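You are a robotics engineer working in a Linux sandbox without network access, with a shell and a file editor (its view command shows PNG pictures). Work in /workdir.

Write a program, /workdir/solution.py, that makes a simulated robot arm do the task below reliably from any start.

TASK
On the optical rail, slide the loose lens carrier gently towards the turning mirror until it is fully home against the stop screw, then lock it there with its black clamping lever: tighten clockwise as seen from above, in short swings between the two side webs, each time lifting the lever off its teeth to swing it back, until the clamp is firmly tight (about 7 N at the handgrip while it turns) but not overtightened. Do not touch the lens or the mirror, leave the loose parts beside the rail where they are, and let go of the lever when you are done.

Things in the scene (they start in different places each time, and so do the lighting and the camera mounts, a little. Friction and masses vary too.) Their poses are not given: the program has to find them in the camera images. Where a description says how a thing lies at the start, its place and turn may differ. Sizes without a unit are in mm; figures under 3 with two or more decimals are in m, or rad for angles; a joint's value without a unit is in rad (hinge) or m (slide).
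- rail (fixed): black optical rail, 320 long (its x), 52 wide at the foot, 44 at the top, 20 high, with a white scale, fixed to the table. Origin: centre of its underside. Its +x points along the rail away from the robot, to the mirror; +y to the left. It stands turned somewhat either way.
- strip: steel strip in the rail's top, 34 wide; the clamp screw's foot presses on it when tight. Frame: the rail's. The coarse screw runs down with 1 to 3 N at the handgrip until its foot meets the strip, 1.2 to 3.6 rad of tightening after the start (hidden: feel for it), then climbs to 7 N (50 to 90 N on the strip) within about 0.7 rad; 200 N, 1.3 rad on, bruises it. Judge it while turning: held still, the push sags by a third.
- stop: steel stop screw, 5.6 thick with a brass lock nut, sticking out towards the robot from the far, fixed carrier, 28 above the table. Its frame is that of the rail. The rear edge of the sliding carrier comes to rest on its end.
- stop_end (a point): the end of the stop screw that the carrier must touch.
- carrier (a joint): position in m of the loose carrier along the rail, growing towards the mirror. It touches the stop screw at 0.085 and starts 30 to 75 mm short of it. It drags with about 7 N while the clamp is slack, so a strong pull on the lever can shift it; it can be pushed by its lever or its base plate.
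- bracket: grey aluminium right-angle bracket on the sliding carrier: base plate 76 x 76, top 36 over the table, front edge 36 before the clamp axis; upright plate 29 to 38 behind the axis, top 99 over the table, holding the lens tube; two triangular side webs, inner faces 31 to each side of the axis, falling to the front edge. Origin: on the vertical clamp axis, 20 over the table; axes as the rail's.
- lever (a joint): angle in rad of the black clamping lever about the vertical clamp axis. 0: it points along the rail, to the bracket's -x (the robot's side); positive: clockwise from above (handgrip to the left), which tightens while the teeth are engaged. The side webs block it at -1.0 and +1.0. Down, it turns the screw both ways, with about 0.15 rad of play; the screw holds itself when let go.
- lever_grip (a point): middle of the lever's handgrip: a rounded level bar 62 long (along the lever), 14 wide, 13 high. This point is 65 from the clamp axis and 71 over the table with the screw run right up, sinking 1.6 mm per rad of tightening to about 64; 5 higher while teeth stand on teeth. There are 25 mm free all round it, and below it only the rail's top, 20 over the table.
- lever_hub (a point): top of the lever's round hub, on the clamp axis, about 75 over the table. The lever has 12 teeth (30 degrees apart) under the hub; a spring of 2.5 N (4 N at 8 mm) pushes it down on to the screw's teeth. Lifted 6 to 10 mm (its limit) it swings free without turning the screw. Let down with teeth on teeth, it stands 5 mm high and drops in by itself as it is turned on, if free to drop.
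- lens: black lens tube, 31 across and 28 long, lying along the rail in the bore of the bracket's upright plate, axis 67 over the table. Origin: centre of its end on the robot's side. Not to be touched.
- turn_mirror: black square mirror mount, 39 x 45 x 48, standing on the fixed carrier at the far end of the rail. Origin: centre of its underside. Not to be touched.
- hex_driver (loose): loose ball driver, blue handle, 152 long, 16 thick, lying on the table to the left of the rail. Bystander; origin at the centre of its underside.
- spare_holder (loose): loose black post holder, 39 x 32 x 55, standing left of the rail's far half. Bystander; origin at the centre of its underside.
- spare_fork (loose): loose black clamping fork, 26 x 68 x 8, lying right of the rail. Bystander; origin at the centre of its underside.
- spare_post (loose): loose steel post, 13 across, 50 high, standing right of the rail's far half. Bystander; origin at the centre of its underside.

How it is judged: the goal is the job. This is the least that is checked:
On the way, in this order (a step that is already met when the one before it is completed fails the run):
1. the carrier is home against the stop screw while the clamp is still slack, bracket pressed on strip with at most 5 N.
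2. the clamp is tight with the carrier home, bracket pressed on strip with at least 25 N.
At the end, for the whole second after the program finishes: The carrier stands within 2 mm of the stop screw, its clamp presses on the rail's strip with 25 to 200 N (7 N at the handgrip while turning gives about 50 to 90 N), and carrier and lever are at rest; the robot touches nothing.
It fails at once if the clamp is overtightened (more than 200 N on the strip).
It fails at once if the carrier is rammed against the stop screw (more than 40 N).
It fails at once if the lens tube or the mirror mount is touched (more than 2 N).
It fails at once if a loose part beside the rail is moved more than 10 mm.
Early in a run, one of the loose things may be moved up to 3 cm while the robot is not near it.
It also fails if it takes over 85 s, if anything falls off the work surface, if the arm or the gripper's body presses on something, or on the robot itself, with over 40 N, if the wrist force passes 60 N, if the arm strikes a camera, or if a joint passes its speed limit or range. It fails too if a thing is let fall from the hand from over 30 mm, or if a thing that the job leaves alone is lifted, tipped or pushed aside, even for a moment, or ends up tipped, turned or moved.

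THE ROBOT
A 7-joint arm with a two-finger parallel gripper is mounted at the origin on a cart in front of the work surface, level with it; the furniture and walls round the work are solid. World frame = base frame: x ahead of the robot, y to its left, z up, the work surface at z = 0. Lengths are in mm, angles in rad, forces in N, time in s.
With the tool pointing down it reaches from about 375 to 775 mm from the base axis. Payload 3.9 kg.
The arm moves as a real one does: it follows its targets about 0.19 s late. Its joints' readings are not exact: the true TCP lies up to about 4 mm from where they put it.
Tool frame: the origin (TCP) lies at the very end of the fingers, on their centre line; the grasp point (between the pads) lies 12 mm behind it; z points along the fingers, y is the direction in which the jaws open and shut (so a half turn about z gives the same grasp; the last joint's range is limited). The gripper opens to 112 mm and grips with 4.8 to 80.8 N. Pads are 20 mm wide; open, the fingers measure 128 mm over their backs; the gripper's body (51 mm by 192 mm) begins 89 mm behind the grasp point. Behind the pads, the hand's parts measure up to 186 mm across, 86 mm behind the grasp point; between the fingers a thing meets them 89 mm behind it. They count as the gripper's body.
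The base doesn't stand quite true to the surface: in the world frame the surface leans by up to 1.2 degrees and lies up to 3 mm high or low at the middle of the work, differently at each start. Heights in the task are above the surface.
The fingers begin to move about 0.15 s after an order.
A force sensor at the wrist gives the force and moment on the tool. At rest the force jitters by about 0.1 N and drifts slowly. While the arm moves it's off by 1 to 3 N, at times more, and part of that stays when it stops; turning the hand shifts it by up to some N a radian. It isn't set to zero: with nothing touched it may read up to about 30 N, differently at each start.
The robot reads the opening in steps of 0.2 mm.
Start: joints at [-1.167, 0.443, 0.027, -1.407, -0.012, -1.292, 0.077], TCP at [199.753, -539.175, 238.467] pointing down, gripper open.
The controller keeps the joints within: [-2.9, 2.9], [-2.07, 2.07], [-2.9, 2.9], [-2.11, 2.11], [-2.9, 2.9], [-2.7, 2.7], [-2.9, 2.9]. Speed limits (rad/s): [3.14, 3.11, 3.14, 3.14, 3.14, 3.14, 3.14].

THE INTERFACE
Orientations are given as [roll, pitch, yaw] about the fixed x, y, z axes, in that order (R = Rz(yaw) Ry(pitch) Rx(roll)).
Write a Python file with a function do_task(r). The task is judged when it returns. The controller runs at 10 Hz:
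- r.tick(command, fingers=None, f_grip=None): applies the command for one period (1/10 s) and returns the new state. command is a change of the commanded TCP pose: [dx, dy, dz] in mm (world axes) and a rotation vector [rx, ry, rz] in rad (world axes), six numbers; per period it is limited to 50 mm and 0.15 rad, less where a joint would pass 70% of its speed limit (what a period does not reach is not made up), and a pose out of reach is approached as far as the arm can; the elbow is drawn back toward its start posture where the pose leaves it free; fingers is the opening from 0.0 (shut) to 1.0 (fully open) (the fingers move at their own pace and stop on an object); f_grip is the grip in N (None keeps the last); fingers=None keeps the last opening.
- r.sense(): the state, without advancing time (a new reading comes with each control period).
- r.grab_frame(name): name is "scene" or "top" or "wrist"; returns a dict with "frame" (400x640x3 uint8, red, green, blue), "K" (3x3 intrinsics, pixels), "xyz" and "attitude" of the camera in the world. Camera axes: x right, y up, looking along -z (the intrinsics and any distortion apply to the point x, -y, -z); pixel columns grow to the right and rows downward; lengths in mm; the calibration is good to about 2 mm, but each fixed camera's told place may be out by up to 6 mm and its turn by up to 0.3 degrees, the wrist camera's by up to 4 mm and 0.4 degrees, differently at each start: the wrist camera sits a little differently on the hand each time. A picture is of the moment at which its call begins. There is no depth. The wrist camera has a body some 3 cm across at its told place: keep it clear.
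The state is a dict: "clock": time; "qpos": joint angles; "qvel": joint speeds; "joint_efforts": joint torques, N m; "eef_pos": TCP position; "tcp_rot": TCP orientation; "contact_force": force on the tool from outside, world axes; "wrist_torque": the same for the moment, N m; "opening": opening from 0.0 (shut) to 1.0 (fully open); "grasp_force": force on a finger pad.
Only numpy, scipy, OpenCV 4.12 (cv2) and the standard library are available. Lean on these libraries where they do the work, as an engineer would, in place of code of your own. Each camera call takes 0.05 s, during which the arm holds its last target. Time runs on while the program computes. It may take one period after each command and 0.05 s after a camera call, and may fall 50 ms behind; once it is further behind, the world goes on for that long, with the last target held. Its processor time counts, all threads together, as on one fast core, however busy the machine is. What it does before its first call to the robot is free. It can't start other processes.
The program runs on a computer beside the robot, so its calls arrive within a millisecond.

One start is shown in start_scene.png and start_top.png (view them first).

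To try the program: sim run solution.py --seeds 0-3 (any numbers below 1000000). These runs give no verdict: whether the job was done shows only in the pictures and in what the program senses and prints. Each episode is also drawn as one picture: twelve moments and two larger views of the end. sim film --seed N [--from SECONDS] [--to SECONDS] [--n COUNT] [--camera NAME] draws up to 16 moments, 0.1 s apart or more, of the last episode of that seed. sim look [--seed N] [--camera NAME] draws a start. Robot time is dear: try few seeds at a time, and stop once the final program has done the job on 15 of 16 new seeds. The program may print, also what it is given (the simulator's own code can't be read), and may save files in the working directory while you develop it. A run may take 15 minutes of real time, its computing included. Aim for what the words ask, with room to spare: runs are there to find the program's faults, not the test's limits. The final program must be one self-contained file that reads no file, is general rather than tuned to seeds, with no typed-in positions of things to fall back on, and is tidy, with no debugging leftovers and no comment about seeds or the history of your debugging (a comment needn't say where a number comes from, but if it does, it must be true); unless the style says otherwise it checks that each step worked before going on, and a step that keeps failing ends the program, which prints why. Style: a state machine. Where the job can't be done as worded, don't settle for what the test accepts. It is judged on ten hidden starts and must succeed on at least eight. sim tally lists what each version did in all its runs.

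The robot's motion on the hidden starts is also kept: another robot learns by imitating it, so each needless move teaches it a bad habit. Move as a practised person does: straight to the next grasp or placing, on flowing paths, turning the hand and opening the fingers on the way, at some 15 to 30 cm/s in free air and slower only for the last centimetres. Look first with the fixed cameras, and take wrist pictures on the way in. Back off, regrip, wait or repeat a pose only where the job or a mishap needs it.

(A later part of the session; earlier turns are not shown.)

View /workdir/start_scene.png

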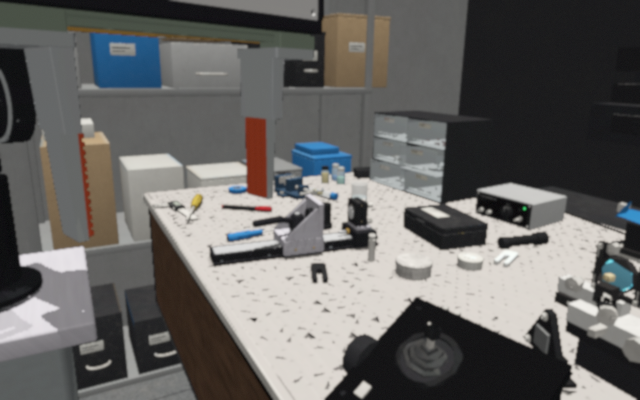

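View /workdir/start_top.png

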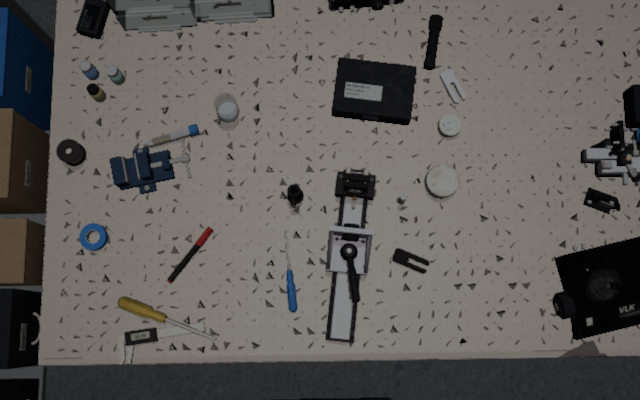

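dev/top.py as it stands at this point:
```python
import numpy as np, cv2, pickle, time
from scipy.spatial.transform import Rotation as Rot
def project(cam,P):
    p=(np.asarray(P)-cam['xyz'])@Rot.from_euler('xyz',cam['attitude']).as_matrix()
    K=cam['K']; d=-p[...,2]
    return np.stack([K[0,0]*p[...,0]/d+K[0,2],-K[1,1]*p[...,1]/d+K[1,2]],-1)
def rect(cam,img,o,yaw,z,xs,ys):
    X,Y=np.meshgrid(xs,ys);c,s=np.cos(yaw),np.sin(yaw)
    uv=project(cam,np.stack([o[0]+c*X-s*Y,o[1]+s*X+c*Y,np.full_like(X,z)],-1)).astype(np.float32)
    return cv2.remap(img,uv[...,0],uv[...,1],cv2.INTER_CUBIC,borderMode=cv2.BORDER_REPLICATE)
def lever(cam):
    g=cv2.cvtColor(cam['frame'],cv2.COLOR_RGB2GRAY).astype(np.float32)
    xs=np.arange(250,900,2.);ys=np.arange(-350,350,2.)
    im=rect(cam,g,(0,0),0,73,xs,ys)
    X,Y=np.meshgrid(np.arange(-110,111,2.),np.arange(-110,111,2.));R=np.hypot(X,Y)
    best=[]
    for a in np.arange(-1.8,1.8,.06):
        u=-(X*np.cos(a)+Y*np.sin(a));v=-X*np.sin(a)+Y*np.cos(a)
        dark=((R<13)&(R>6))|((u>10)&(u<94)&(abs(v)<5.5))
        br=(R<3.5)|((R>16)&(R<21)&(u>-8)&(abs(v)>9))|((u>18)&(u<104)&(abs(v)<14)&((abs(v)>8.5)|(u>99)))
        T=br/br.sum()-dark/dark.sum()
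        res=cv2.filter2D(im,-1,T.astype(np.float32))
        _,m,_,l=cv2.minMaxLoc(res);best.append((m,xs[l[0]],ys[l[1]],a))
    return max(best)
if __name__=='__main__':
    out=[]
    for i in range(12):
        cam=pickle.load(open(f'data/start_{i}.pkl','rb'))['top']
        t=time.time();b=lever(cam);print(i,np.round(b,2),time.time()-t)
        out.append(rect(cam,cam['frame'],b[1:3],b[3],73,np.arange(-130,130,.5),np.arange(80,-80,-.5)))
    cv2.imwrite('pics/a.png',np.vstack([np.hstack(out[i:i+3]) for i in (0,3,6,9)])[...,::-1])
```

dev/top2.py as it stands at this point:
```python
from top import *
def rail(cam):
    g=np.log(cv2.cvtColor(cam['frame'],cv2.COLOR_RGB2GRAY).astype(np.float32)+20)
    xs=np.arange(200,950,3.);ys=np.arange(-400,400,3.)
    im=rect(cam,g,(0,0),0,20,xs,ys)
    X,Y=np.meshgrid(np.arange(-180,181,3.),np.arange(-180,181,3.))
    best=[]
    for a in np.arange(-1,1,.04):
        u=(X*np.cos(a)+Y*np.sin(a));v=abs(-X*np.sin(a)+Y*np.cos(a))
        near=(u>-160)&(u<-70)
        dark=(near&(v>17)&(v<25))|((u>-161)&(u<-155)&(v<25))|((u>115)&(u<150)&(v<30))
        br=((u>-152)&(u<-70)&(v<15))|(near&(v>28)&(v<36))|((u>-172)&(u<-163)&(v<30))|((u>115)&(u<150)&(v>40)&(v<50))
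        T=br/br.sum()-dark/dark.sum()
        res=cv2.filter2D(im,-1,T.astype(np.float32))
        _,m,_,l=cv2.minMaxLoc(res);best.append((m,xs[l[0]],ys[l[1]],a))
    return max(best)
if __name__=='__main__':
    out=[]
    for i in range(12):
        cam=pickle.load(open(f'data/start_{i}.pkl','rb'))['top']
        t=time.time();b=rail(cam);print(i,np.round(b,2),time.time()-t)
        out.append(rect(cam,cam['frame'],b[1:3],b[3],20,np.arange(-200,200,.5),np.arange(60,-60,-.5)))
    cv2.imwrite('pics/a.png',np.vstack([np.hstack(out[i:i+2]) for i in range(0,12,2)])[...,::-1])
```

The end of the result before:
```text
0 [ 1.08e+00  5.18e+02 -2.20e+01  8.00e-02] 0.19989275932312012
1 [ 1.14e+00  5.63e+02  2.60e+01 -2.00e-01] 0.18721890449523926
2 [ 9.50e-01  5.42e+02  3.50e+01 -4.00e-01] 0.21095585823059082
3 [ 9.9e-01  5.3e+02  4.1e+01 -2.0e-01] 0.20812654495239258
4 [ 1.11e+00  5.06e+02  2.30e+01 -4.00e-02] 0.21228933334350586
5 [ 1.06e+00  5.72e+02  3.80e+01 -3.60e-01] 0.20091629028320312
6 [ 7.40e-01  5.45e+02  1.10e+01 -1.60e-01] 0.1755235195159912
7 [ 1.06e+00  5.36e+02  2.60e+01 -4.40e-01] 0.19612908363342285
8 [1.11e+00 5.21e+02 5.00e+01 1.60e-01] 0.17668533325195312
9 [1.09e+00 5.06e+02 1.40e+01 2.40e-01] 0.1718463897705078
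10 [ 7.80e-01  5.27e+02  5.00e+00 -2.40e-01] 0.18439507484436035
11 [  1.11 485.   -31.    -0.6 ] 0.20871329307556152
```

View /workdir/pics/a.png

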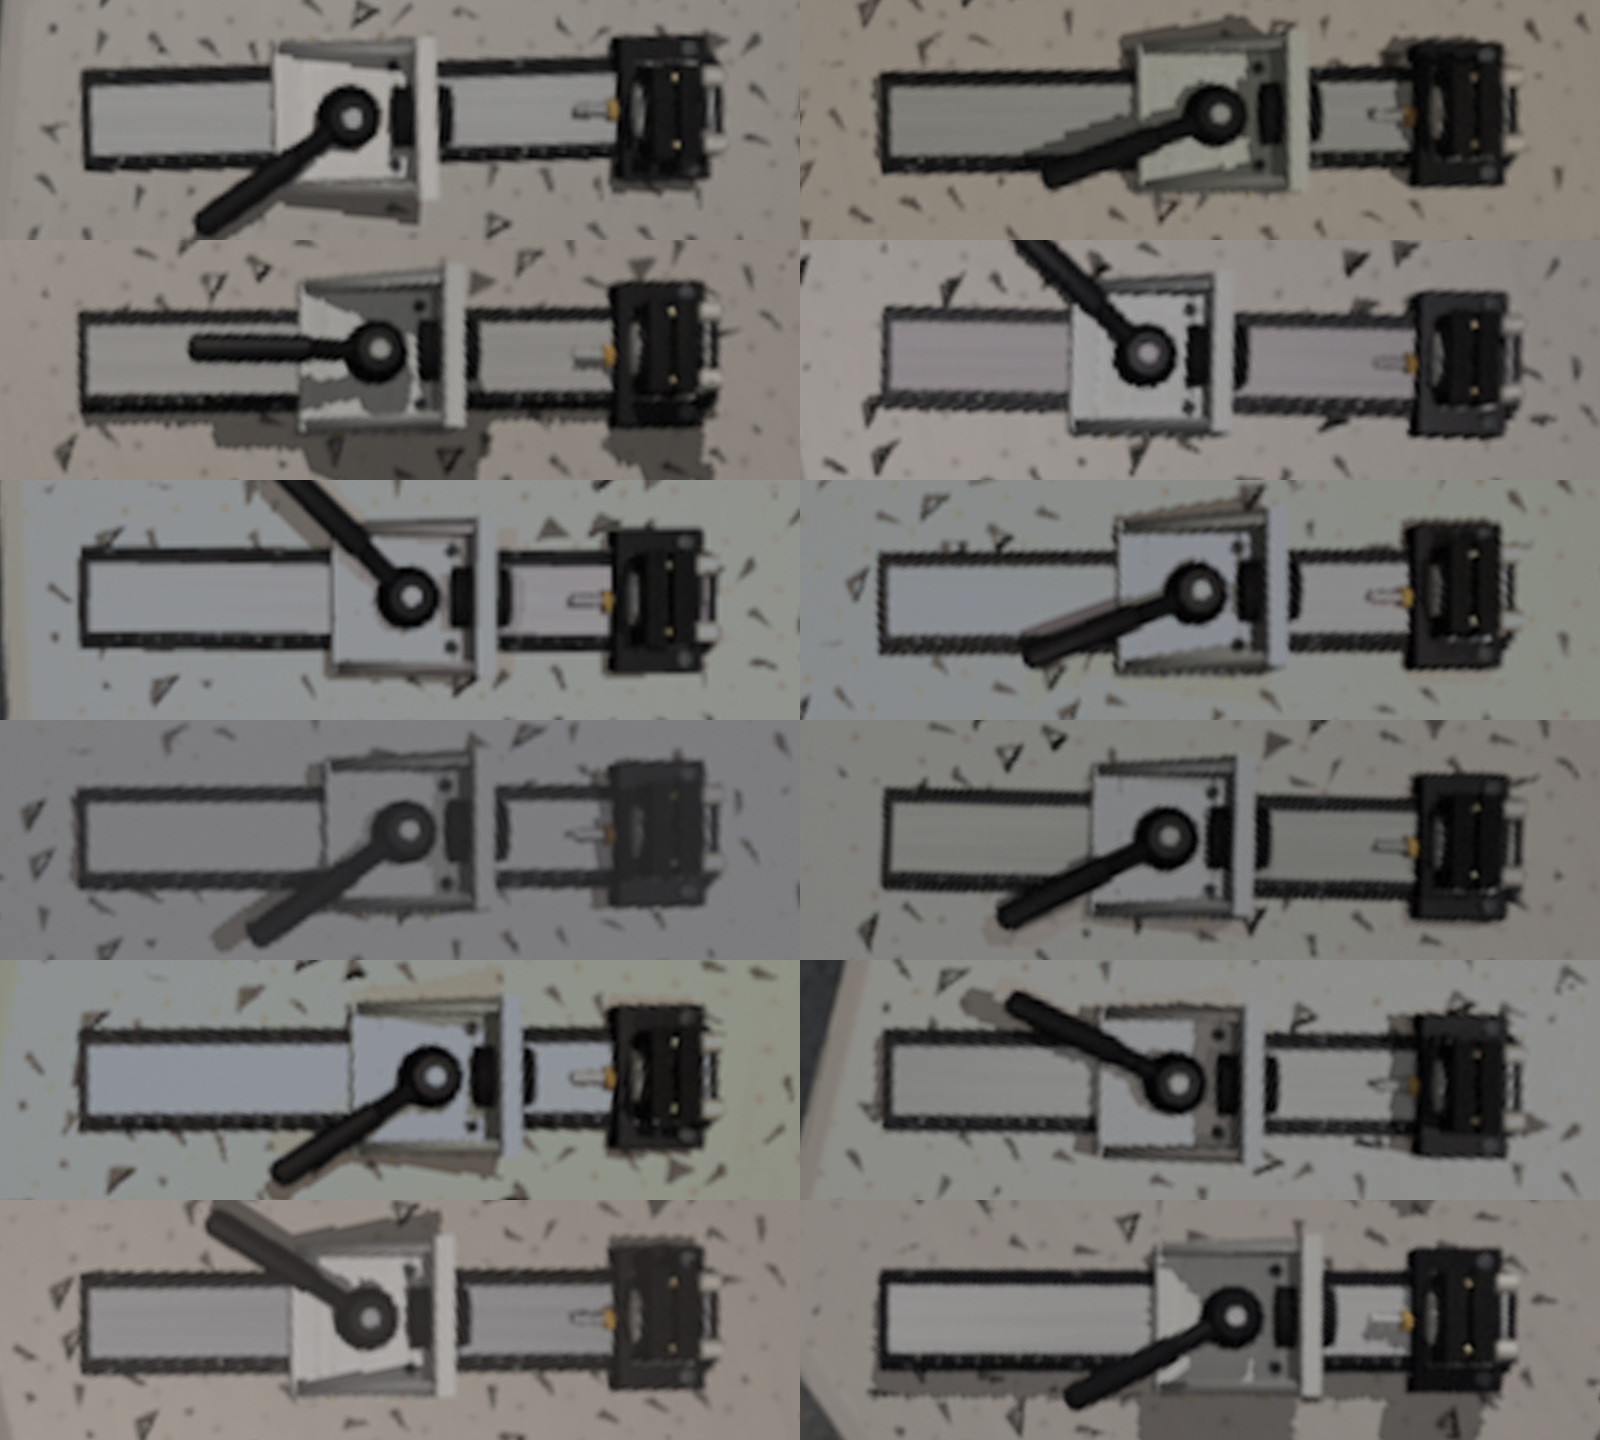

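```bash
cd /workdir; cat > dev/e1.py <<'E'
import numpy as np, cv2, pickle, time, os
from scipy.spatial.transform import Rotation as Rot
E
sed -n '/^def project/,/^def lever/p' dev/top.py | head -n -1 >> dev/e1.py
sed -n '/^def rail/,/^if __name/p' dev/top2.py | head -n -1 >> dev/e1.py
sed -n '/^def lever/,/^if __name/p' dev/top.py | head -n -1 | sed 's/def lever(cam)/def lever(cam,b)/; s/xs=np.arange(250,900,2.);ys=np.arange(-350,350,2.)/xs=np.arange(-150,150,2.);ys=np.arange(-120,120,2.)/; s/(0,0),0,73/b[1:3],b[3],73/; s/-1.8,1.8,.06/-1,1,.04/' >> dev/e1.py
cat >> dev/e1.py <<'E'
def do_task(r):
    top=r.grab_frame('top'); b=rail(top); l=lever(top,b); print(b,l)
    c,s=np.cos(b[3]),np.sin(b[3]); hub=np.array([b[1]+c*l[1]-s*l[2],b[2]+s*l[1]+c*l[2],71]); yaw=b[3]+l[3]
    st=r.sense(); cur=np.r_[st['eef_pos'],st['tcp_rot'][2]]; log=[];fr=[]
    def go(f,T,pics=0,**k):
        nonlocal cur
        n=int(T*10)
        for i in range(1,n+1):
            u=i/n;u=u*u*(3-2*u); p=f(u); d=p-cur; cur=p
            s=r.tick([*d[:3],0,0,d[3]],**k); log.append((p,s))
            if pics and i%pics==0: fr.append((r.grab_frame('wrist'),s,r.sense()))
    def line(b,T,**k):
        a=cur.copy(); go(lambda u:a+(b-a)*u,T,**k)
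    def pose(y,z): return np.r_[hub[0]-68*np.cos(y),hub[1]-68*np.sin(y),z,y]
    line(pose(yaw,170),3,fingers=.4,pics=5)
    line(cur,.5,pics=5)
    line(pose(yaw,110),1,pics=5); line(cur,.5,pics=5)
    def arc(y1,T):
        y0=cur[3]; go(lambda u:pose(y0+(y1-y0)*u,110),T)
    arc(b[3]+.82,2); line(cur,.6,pics=6);arc(b[3]-.82,3);line(cur,.6,pics=6);arc(b[3]+.82,2);line(cur,.6);arc(b[3]-.82,3);line(cur,.6,fingers=0.15,pics=6)
    pickle.dump(dict(top=top,log=log,fr=fr,b=b,hub=hub,yaw=yaw),open(f'/workdir/data/e1_{int(b[1])}.pkl','wb'))
E
sim run dev/e1.py --seeds 2-3; ls data pics
```

```text
seed 2: ran (19.54 s, 0.14 s of it while the program computed)
  peaks (forces smoothed over 0.04 s; joint_speed as a share of its limit): {'wrist_N': 1.08, 'joint_speed': 0.41}
  printed:
    (0.9454830288887024, np.float64(542.0), np.float64(35.0), np.float64(-0.39999999999999947)) (96.50526428222656, np.float64(-16.0), np.float64(0.0), np.float64(8.881784197001252e-16))
seed 3: ran (19.6 s, 0.2 s of it while the program computed)
  peaks (forces smoothed over 0.04 s; joint_speed as a share of its limit): {'wrist_N': 1.17, 'joint_speed': 0.43}
  printed:
    (0.9876229166984558, np.float64(530.0), np.float64(41.0), np.float64(-0.1999999999999993)) (102.59593200683594, np.float64(-32.0), np.float64(-2.0), np.float64(-0.7999999999999998))
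seed 2 drawn, picture: /workdir/pics/film_14_2.png
seed 3 drawn, picture: /workdir/pics/film_14_3.png
2 run
data:
e1_530.pkl
e1_542.pkl
start_0.pkl
start_1.pkl
start_10.pkl
start_11.pkl
start_2.pkl
start_3.pkl
start_4.pkl
start_5.pkl
start_6.pkl
start_7.pkl
start_8.pkl
start_9.pkl

pics:
a.png
film_14_2.png
film_14_3.png
look_1.png
scs.png
tops.png
w.png
```

```bash
cd /workdir; cat > dev/plot.py <<'E'
import numpy as np, cv2
COL=[(0,0,220),(0,150,0),(220,0,0),(0,0,0),(180,0,180),(0,160,200)]
def plot(t,panels,fn,W=1700,H=210):
    out=[]
    for name,Y in panels:
        Y=np.asarray(Y,float).reshape(len(t),-1); im=np.full((H,W,3),255,np.uint8)
        lo,hi=np.nanmin(Y),np.nanmax(Y); hi+=1e-6
        st=10**np.floor(np.log10((hi-lo)/3)); st*= 1 if (hi-lo)/st<8 else 2 if (hi-lo)/st<16 else 5
        fy=lambda y:H-8-(y-lo)/(hi-lo)*(H-16); fx=lambda x:50+(x-t[0])/(t[-1]-t[0])*(W-60)
        for y in np.arange(np.ceil(lo/st)*st,hi,st):
            cv2.line(im,(50,int(fy(y))),(W,int(fy(y))),(215,)*3); cv2.putText(im,'%.3g'%round(y,6),(0,int(fy(y))+4),0,.4,(0,0,0))
        for x in np.arange(np.ceil(t[0]),t[-1],1):
            cv2.line(im,(int(fx(x)),0),(int(fx(x)),H),(225,)*3); cv2.putText(im,'%d'%x,(int(fx(x)),H-2),0,.35,(0,0,0))
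        for k in range(Y.shape[1]):
            cv2.polylines(im,[np.c_[fx(np.asarray(t)),fy(np.nan_to_num(Y[:,k],nan=lo))].astype(np.int32)],False,COL[k%6],1,cv2.LINE_AA)
        cv2.putText(im,name,(60,14),0,.5,(0,0,0)); cv2.line(im,(0,H-1),(W,H-1),(0,0,0)); out.append(im)
    cv2.imwrite(fn,np.vstack(out))
E
cat > dev/v1.py <<'E'
import pickle,sys
from plot import *
from scipy.spatial.transform import Rotation as Rot
P=[];ims=[]
for f in ('542','530'):
    d=pickle.load(open(f'data/e1_{f}.pkl','rb')); L=d['log']
    t=np.array([s['clock'] for p,s in L]); A=lambda k:np.array([s[k] for p,s in L]); C=np.array([p for p,s in L])
    P+=[('yaw',np.c_[C[:,3],A('tcp_rot')[:,2]]),('F',A('contact_force')-A('contact_force')[45]),('M',A('wrist_torque')-A('wrist_torque')[45]),('err',np.clip(A('eef_pos')[2:]-C[:-2,:3],-3,3)[np.r_[0,0,0:len(t)-2]])]
    ims+=[d['fr'][i][0]['frame'] for i in (4,6,9)]
    print(A('opening')[:20].round(2), A('eef_pos')[49]-C[49,:3],A('tcp_rot')[49], A('qpos')[49])
    for c,s0,s1 in d['fr']:
        R=Rot.from_euler('xyz',s0['tcp_rot']); print(round(s0['clock'],2),round(s1['clock'],2),R.inv().apply(c['xyz']-s0['eef_pos']).round(2),(R.inv()*Rot.from_euler('xyz',c['attitude'])).as_euler('xyz').round(4))
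plot(t,P,'pics/p.png')
cv2.imwrite('pics/a.png',np.vstack([np.hstack(ims[:3]),np.hstack(ims[3:])])[...,::-1])
cv2.imwrite('pics/b.png',cv2.resize(d['fr'][-1][0]['frame'][...,::-1],None,fx=2.5,fy=2.5,interpolation=cv2.INTER_CUBIC))
E
python3 dev/v1.py
```

View /workdir/pics/p.png

View /workdir/pics/a.png

View /workdir/pics/b.png

```text
[1.   0.98 0.88 0.77 0.66 0.49 0.41 0.4  0.4  0.4  0.4  0.4  0.4  0.4
 0.4  0.4  0.4  0.4  0.4  0.4 ] [-2.20896471 -0.8722793  -0.39301455] [ 3.13936809e+00  2.98848859e-03 -3.99838243e-01] [ 0.14146037  0.35620095  0.10716495 -1.9177059  -0.04865036 -0.87387291
  0.67316033]
0.69 0.74 [  78.54  -14.87 -190.76] [2.8843e+00 1.0000e-04 1.5706e+00]
1.24 1.29 [  78.53  -14.85 -190.75] [2.8843e+00 1.0000e-04 1.5707e+00]
1.79 1.84 [  78.54  -14.85 -190.75] [2.8843e+00 1.0000e-04 1.5707e+00]
2.34 2.39 [  78.54  -14.85 -190.76] [2.8843e+00 1.0000e-04 1.5707e+00]
2.89 2.94 [  78.54  -14.87 -190.75] [2.8843e+00 1.0000e-04 1.5707e+00]
3.44 3.49 [  78.54  -14.87 -190.76] [2.8843e+00 1.0000e-04 1.5707e+00]
3.99 4.04 [  78.54  -14.86 -190.75] [2.8843e+00 1.0000e-04 1.5707e+00]
4.54 4.59 [  78.54  -14.85 -190.75] [2.8843e+00 1.0000e-04 1.5707e+00]
5.09 5.14 [  78.56  -14.84 -190.75] [2.8843e+00 1.0000e-04 1.5707e+00]
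5.64 5.69 [  78.56  -14.84 -190.75] [2.8843e+00 1.0000e-04 1.5707e+00]
8.29 8.34 [  78.55  -14.87 -190.76] [2.8844e+00 1.0000e-04 1.5706e+00]
11.94 11.99 [  78.55  -14.85 -190.74] [2.8843e+00 1.0000e-04 1.5707e+00]
18.19 18.24 [  78.53  -14.87 -190.76] [2.8843 0.     1.5707]
[1.   0.98 0.88 0.77 0.66 0.49 0.41 0.4  0.4  0.4  0.4  0.4  0.4  0.4
 0.4  0.4  0.4  0.4  0.4  0.4 ] [-2.01354718 -0.98587835 -0.33112906] [ 3.13826427e+00  9.04068408e-04 -9.99950000e-01] [ 0.22092541  0.36294705  0.10008134 -1.90716599 -0.0461106  -0.87711537
  1.34409127]
0.75 0.8 [  78.53  -14.86 -190.72] [2.8843e+00 1.0000e-04 1.5706e+00]
1.3 1.35 [  78.54  -14.84 -190.76] [2.8843e+00 1.0000e-04 1.5707e+00]
1.85 1.9 [  78.53  -14.86 -190.75] [2.8843e+00 1.0000e-04 1.5706e+00]
2.4 2.45 [  78.54  -14.86 -190.78] [2.8844e+00 1.0000e-04 1.5707e+00]
2.95 3.0 [  78.54  -14.84 -190.75] [2.8843e+00 1.0000e-04 1.5707e+00]
3.5 3.55 [  78.54  -14.86 -190.77] [2.8843e+00 1.0000e-04 1.5707e+00]
4.05 4.1 [  78.51  -14.88 -190.75] [2.8843e+00 1.0000e-04 1.5706e+00]
4.6 4.65 [  78.54  -14.86 -190.76] [2.8843e+00 1.0000e-04 1.5707e+00]
5.15 5.2 [  78.55  -14.85 -190.76] [2.8843e+00 1.0000e-04 1.5707e+00]
5.7 5.75 [  78.54  -14.85 -190.75] [2.8843e+00 1.0000e-04 1.5707e+00]
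8.35 8.4 [  78.53  -14.86 -190.75] [2.8843e+00 1.0000e-04 1.5707e+00]
12.0 12.05 [  78.54  -14.86 -190.76] [2.8843e+00 1.0000e-04 1.5706e+00]
18.25 18.3 [  78.54  -14.84 -190.72] [2.8843e+00 2.0000e-04 1.5707e+00]
```

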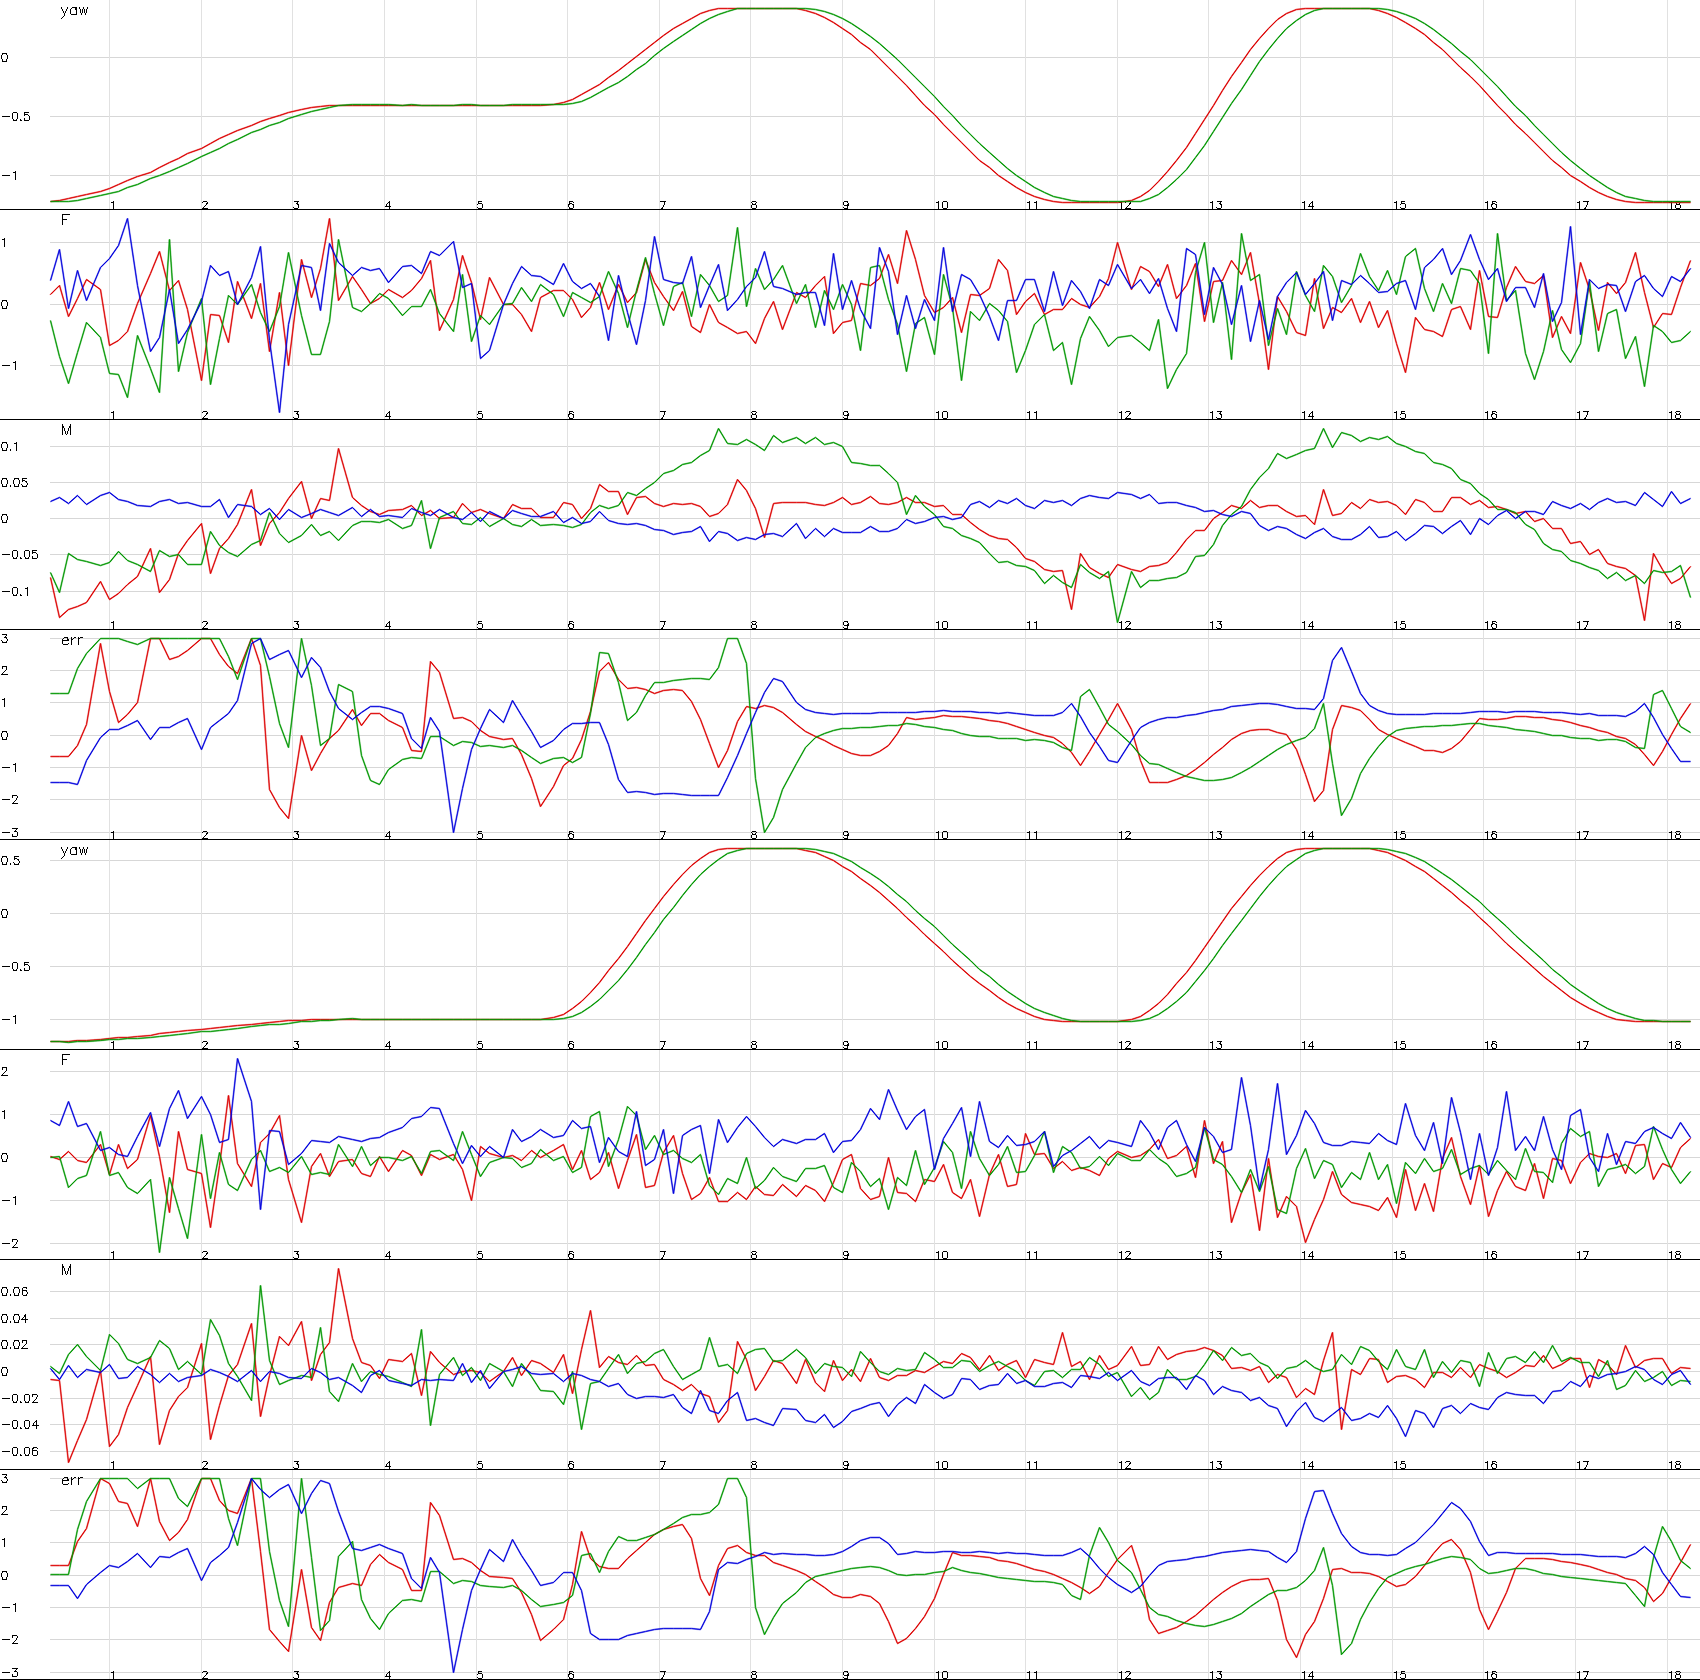

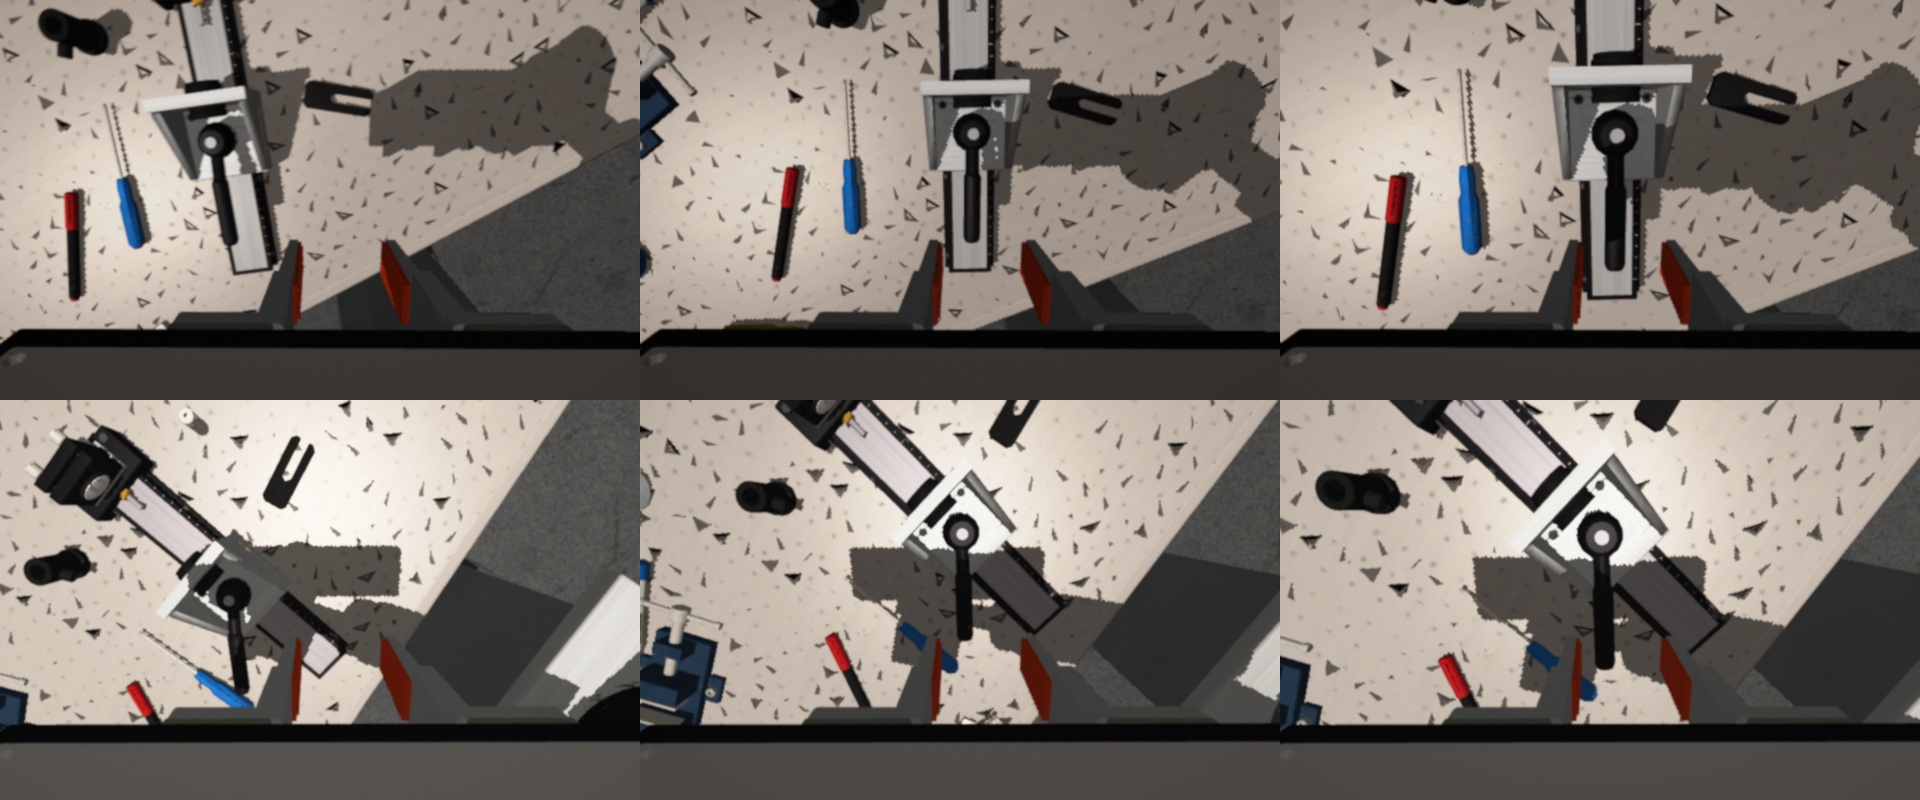

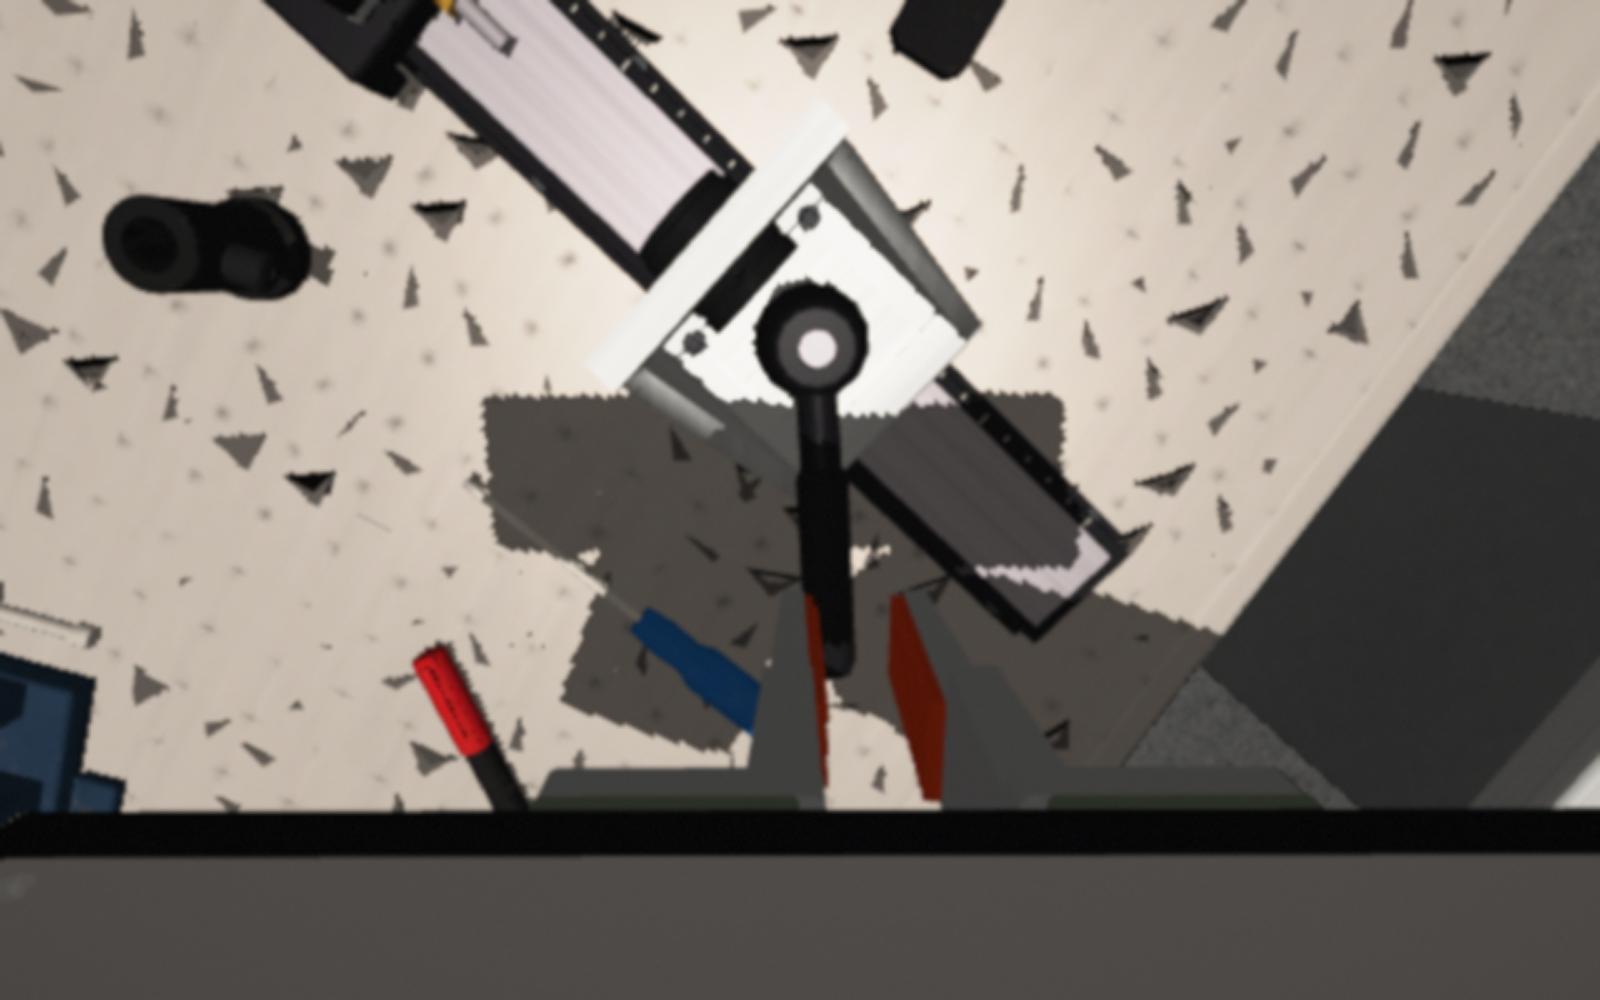

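```bash
cd /workdir; cat > dev/v2.py <<'E'
import pickle
from top import *
out=[]
for i in range(12):
    d=pickle.load(open(f'data/start_{i}.pkl','rb'));c=d['wrist'];s=d['s']
    R=Rot.from_euler('xyz',s['tcp_rot']);k=5
    im=cv2.resize(c['frame'],None,fx=k,fy=k,interpolation=cv2.INTER_CUBIC)
    for sg in (-1,1):
        P=np.array([[10,56*sg,-50],[10,56*sg,0],[-10,56*sg,0],[-10,56*sg,-50]],float)
        uv=project(c,R.apply(P)+s['eef_pos'])
        cv2.polylines(im,[((uv+.5)*k).astype(np.int32)],False,(0,255,0),1)
    out.append(np.hstack([im[225*k:335*k,205*k:260*k],im[225*k:335*k,430*k:500*k]]))
cv2.imwrite('pics/a.png',np.vstack([np.hstack(out[i:i+3]) for i in (0,3,6)])[...,::-1])
E
python3 dev/v2.py
```

View /workdir/pics/a.png

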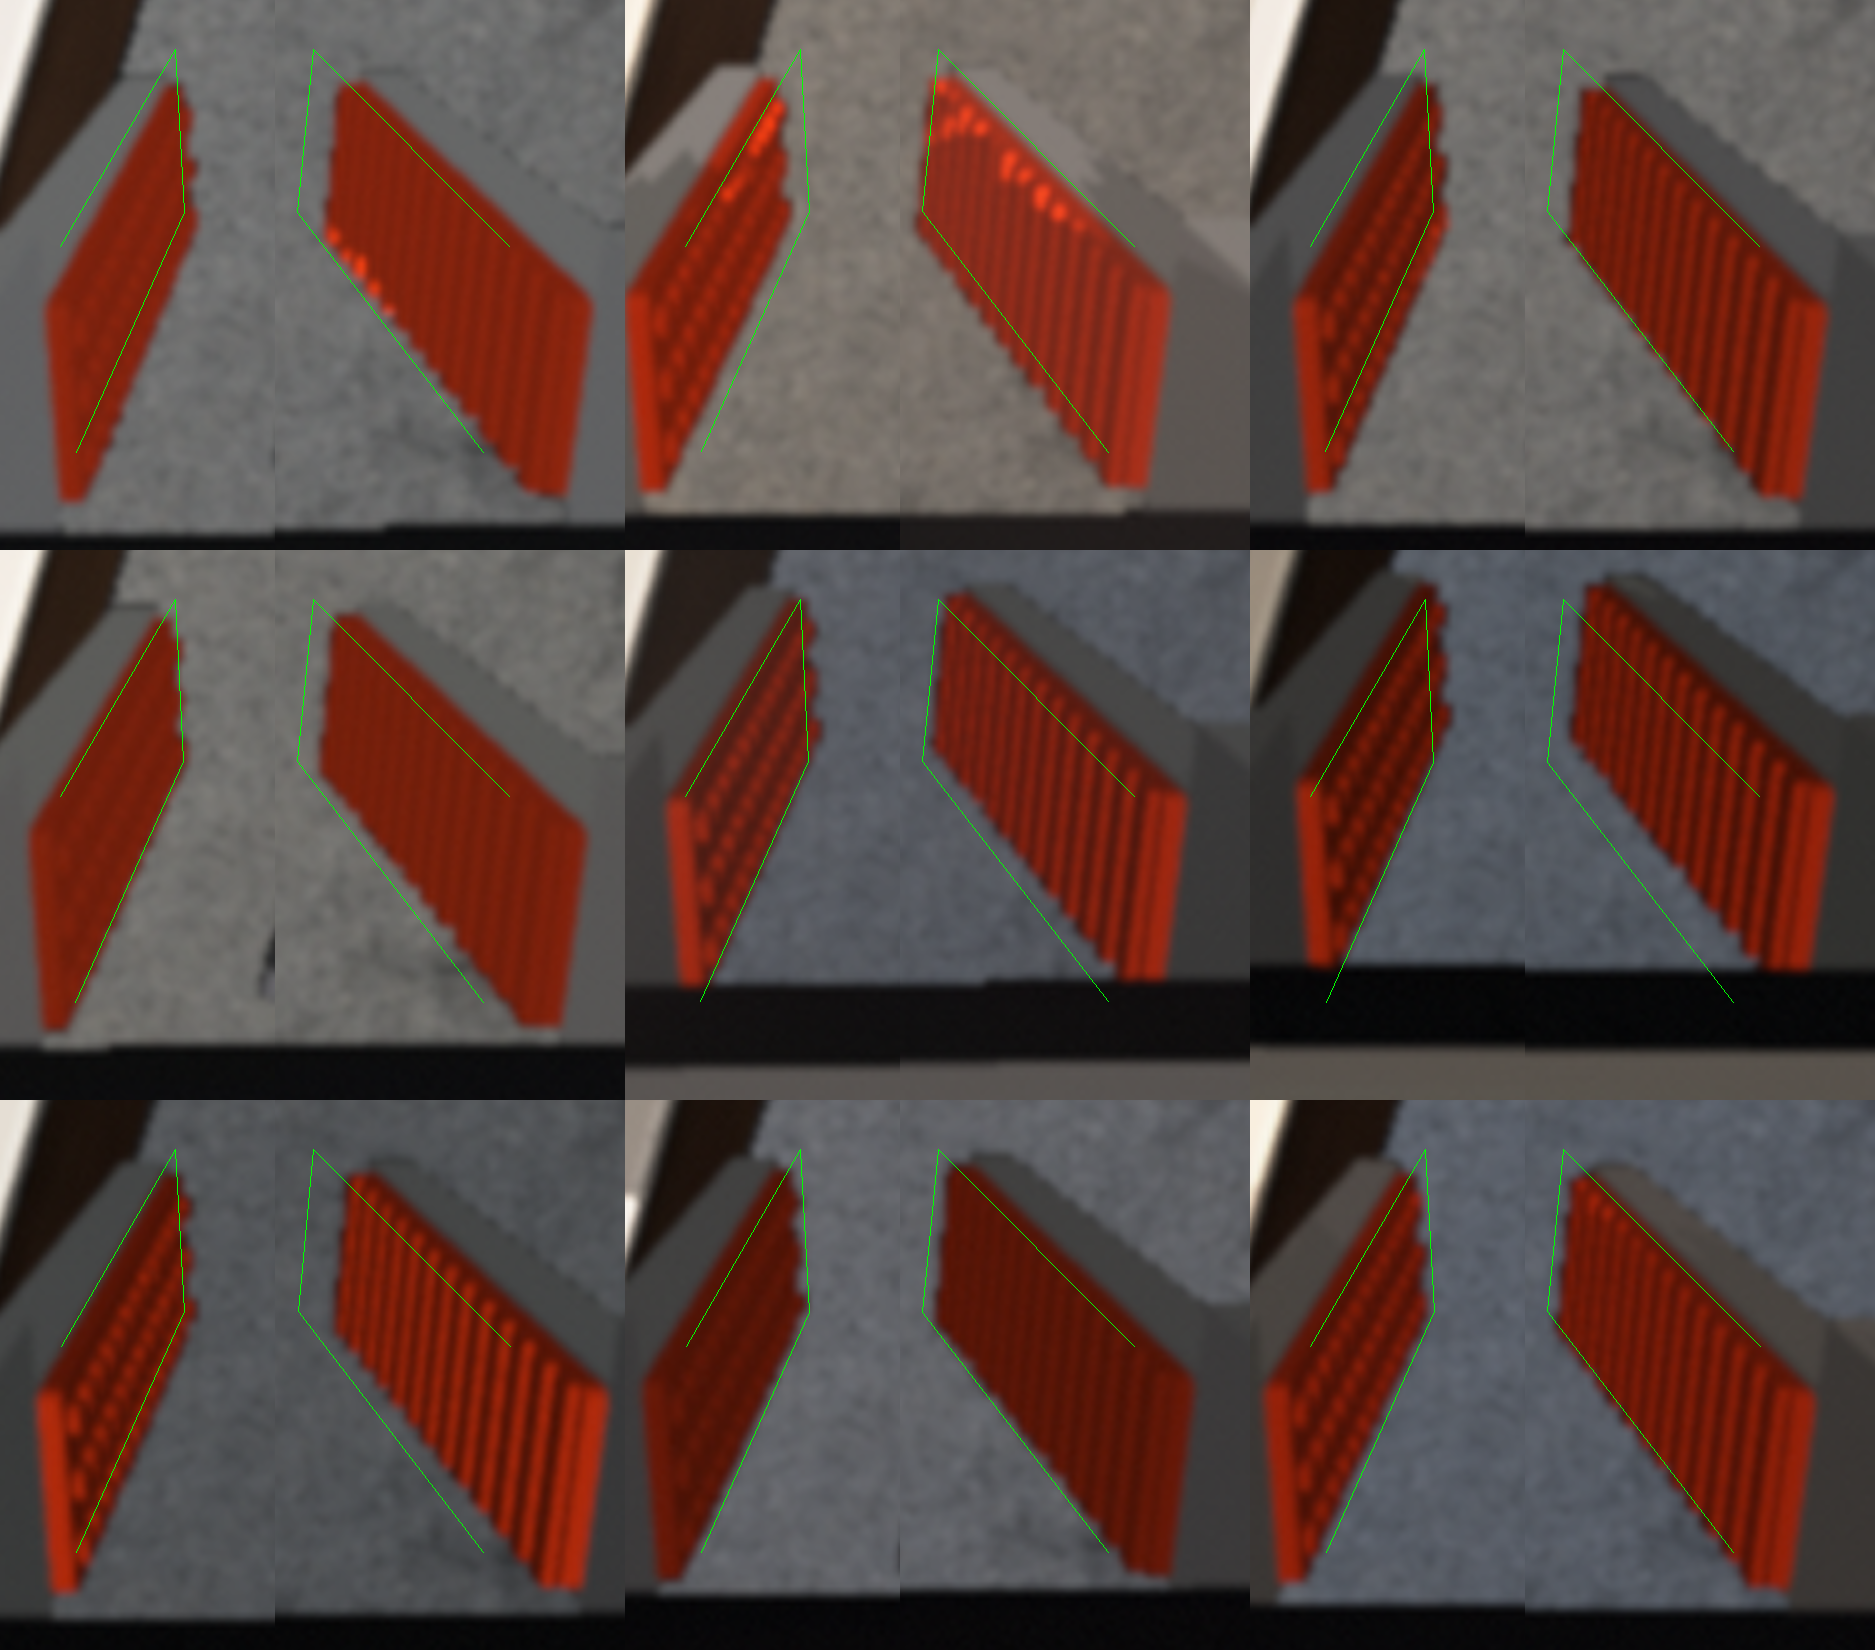

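```bash
cd /workdir; cat > dev/vis.py <<'E'
import numpy as np, cv2
from scipy.optimize import least_squares
from scipy.spatial.transform import Rotation as Rot

class View:
    def __init__(self, image, K, xyz, R):
        self.image, self.K, self.xyz, self.R = image, K, np.asarray(xyz, float), R
    def project(self, points):
        p = (points - self.xyz) @ self.R
        return np.stack([self.K[0, 2] - self.K[0, 0] * p[..., 0] / p[..., 2],
                         self.K[1, 2] + self.K[1, 1] * p[..., 1] / p[..., 2]], -1)
    def sample(self, uv):
        uv = uv.astype(np.float32)
        return cv2.remap(self.image, uv[..., 0], uv[..., 1], cv2.INTER_LINEAR, borderMode=cv2.BORDER_REPLICATE)

def find_edges(view, uv, normal, reach):
    steps = np.arange(-reach - 1, reach + 1.01, 0.5)
    profile = view.sample(uv[:, None] + steps[:, None] * normal[:, None])
    rise = profile[:, 3:] - profile[:, :-3]
    return rise
E
cat > dev/pads.py <<'E'
import pickle
from top import *
from scipy.optimize import least_squares
def edge(im,uv,n,reach):
    st=np.arange(-reach-1,reach+1.01,.25); q=(uv[:,None]+st[:,None]*n[:,None]).astype(np.float32)
    pr=cv2.remap(im,q[...,0],q[...,1],cv2.INTER_LINEAR); g=pr[:,8:]-pr[:,:-8]
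    return st[4:-4][g.argmax(1)],g.max(1)
def model(g,w):
    t,z0,L,hw,wi=g; P=[];Q=[]
    for s in (-1,1):
        for z in np.linspace(-6,-50,8):
            P+=[(hw,s*(w+t),z),(-hw,s*(w+wi),z)];Q+=[(hw,s*(w+t),z+s),(-hw,s*(w+wi),z-s)]
        for x in np.linspace(-7,7,6):
            P+=[(x,s*(w+wi),z0),(x,s*(w+t),L)];Q+=[(x-s,s*(w+wi),z0),(x+s,s*(w+t),L)]
    return np.array(P),np.array(Q)
D=[]
for i in range(12):
    d=pickle.load(open(f'data/start_{i}.pkl','rb'));c=d['wrist'];s=d['s'];R=Rot.from_euler('xyz',s['tcp_rot'])
    f=c['frame'].astype(np.float32); im=-np.clip((f[...,0]-f[...,1:].max(2))/(f[...,0]+10),0,.6)
    D.append((im,c['K'],R.inv().apply(c['xyz']-s['eef_pos']),R.inv()*Rot.from_euler('xyz',c['attitude']),c['frame']))
def pr(d,e,P):
    p=(P-d[2]-e[:3])@(d[3]*Rot.from_rotvec(e[3:])).as_matrix();K=d[1]
    return np.c_[K[0,2]-K[0,0]*p[:,0]/p[:,2],K[1,2]+K[1,1]*p[:,1]/p[:,2]]
x=np.r_[2,-1,-60,10,0,np.zeros(72)]
for reach in (9,5,3,2):
    P,Q=model(x[:5],56);obs=[]
    for i,d in enumerate(D):
        e=x[5+6*i:11+6*i];uv=pr(d,e,P);t=pr(d,e,Q)-uv;t/=np.linalg.norm(t,axis=1)[:,None];n=np.c_[t[:,1],-t[:,0]]
        c=np.repeat(uv.reshape(2,-1,2).mean(1),len(uv)//2,0); n*=np.sign(((uv-c)*n).sum(1))[:,None]
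        o,g=edge(d[0],uv,n,reach);obs.append((uv+o[:,None]*n,n))
    def res(x):
        P,_=model(x[:5],56)
        return np.concatenate([((pr(d,x[5+6*i:11+6*i],P)-obs[i][0])*obs[i][1]).sum(1)/.4 for i,d in enumerate(D)]+[(x[5:].reshape(-1,6)/np.r_[2,2,2,.003,.003,.003]).ravel(),[x[4]/.05]])
    s=least_squares(res,x,loss='soft_l1');x=s.x;print(x[:5].round(2),s.fun[:-73].std()*.4)
np.set_printoptions(suppress=True);E=x[5:].reshape(-1,6)*[1,1,1,57,57,57];print(E.round(2),E.mean(0).round(2))
E
python3 dev/pads.py
```

```text
[  0.95  -2.59 -58.74  10.36   0.  ] 1.2003041835011894
[  1.01  -2.6  -58.62  10.32   0.  ] 0.46774662615315016
[  1.02  -2.57 -58.61  10.31   0.  ] 0.46741562763165173
[  1.05  -2.58 -58.53  10.29   0.  ] 0.45566013888579626
[[ 0.66 -2.13  0.56  0.12 -0.09 -0.09]
 [ 0.2   2.01  0.44  0.07  0.04 -0.08]
 [ 1.52 -0.44 -0.64  0.07  0.34  0.18]
 [-1.52 -0.97  1.24  0.07 -0.02  0.01]
 [-2.08 -0.65 -2.92  0.05  0.03 -0.15]
 [-3.89 -1.02 -1.42 -0.02  0.24  0.12]
 [-1.15 -1.65  2.77  0.11  0.06 -0.15]
 [-1.32  0.79  0.82  0.11  0.17 -0.1 ]
 [-0.33  0.7   0.94  0.02  0.16  0.34]
 [-1.2  -1.43  0.82 -0.01  0.34  0.04]
 [ 1.    1.29 -2.09  0.03 -0.13 -0.04]
 [ 1.57 -1.44 -1.32  0.15  0.23  0.18]] [-0.55 -0.41 -0.07  0.06  0.11  0.02]
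```

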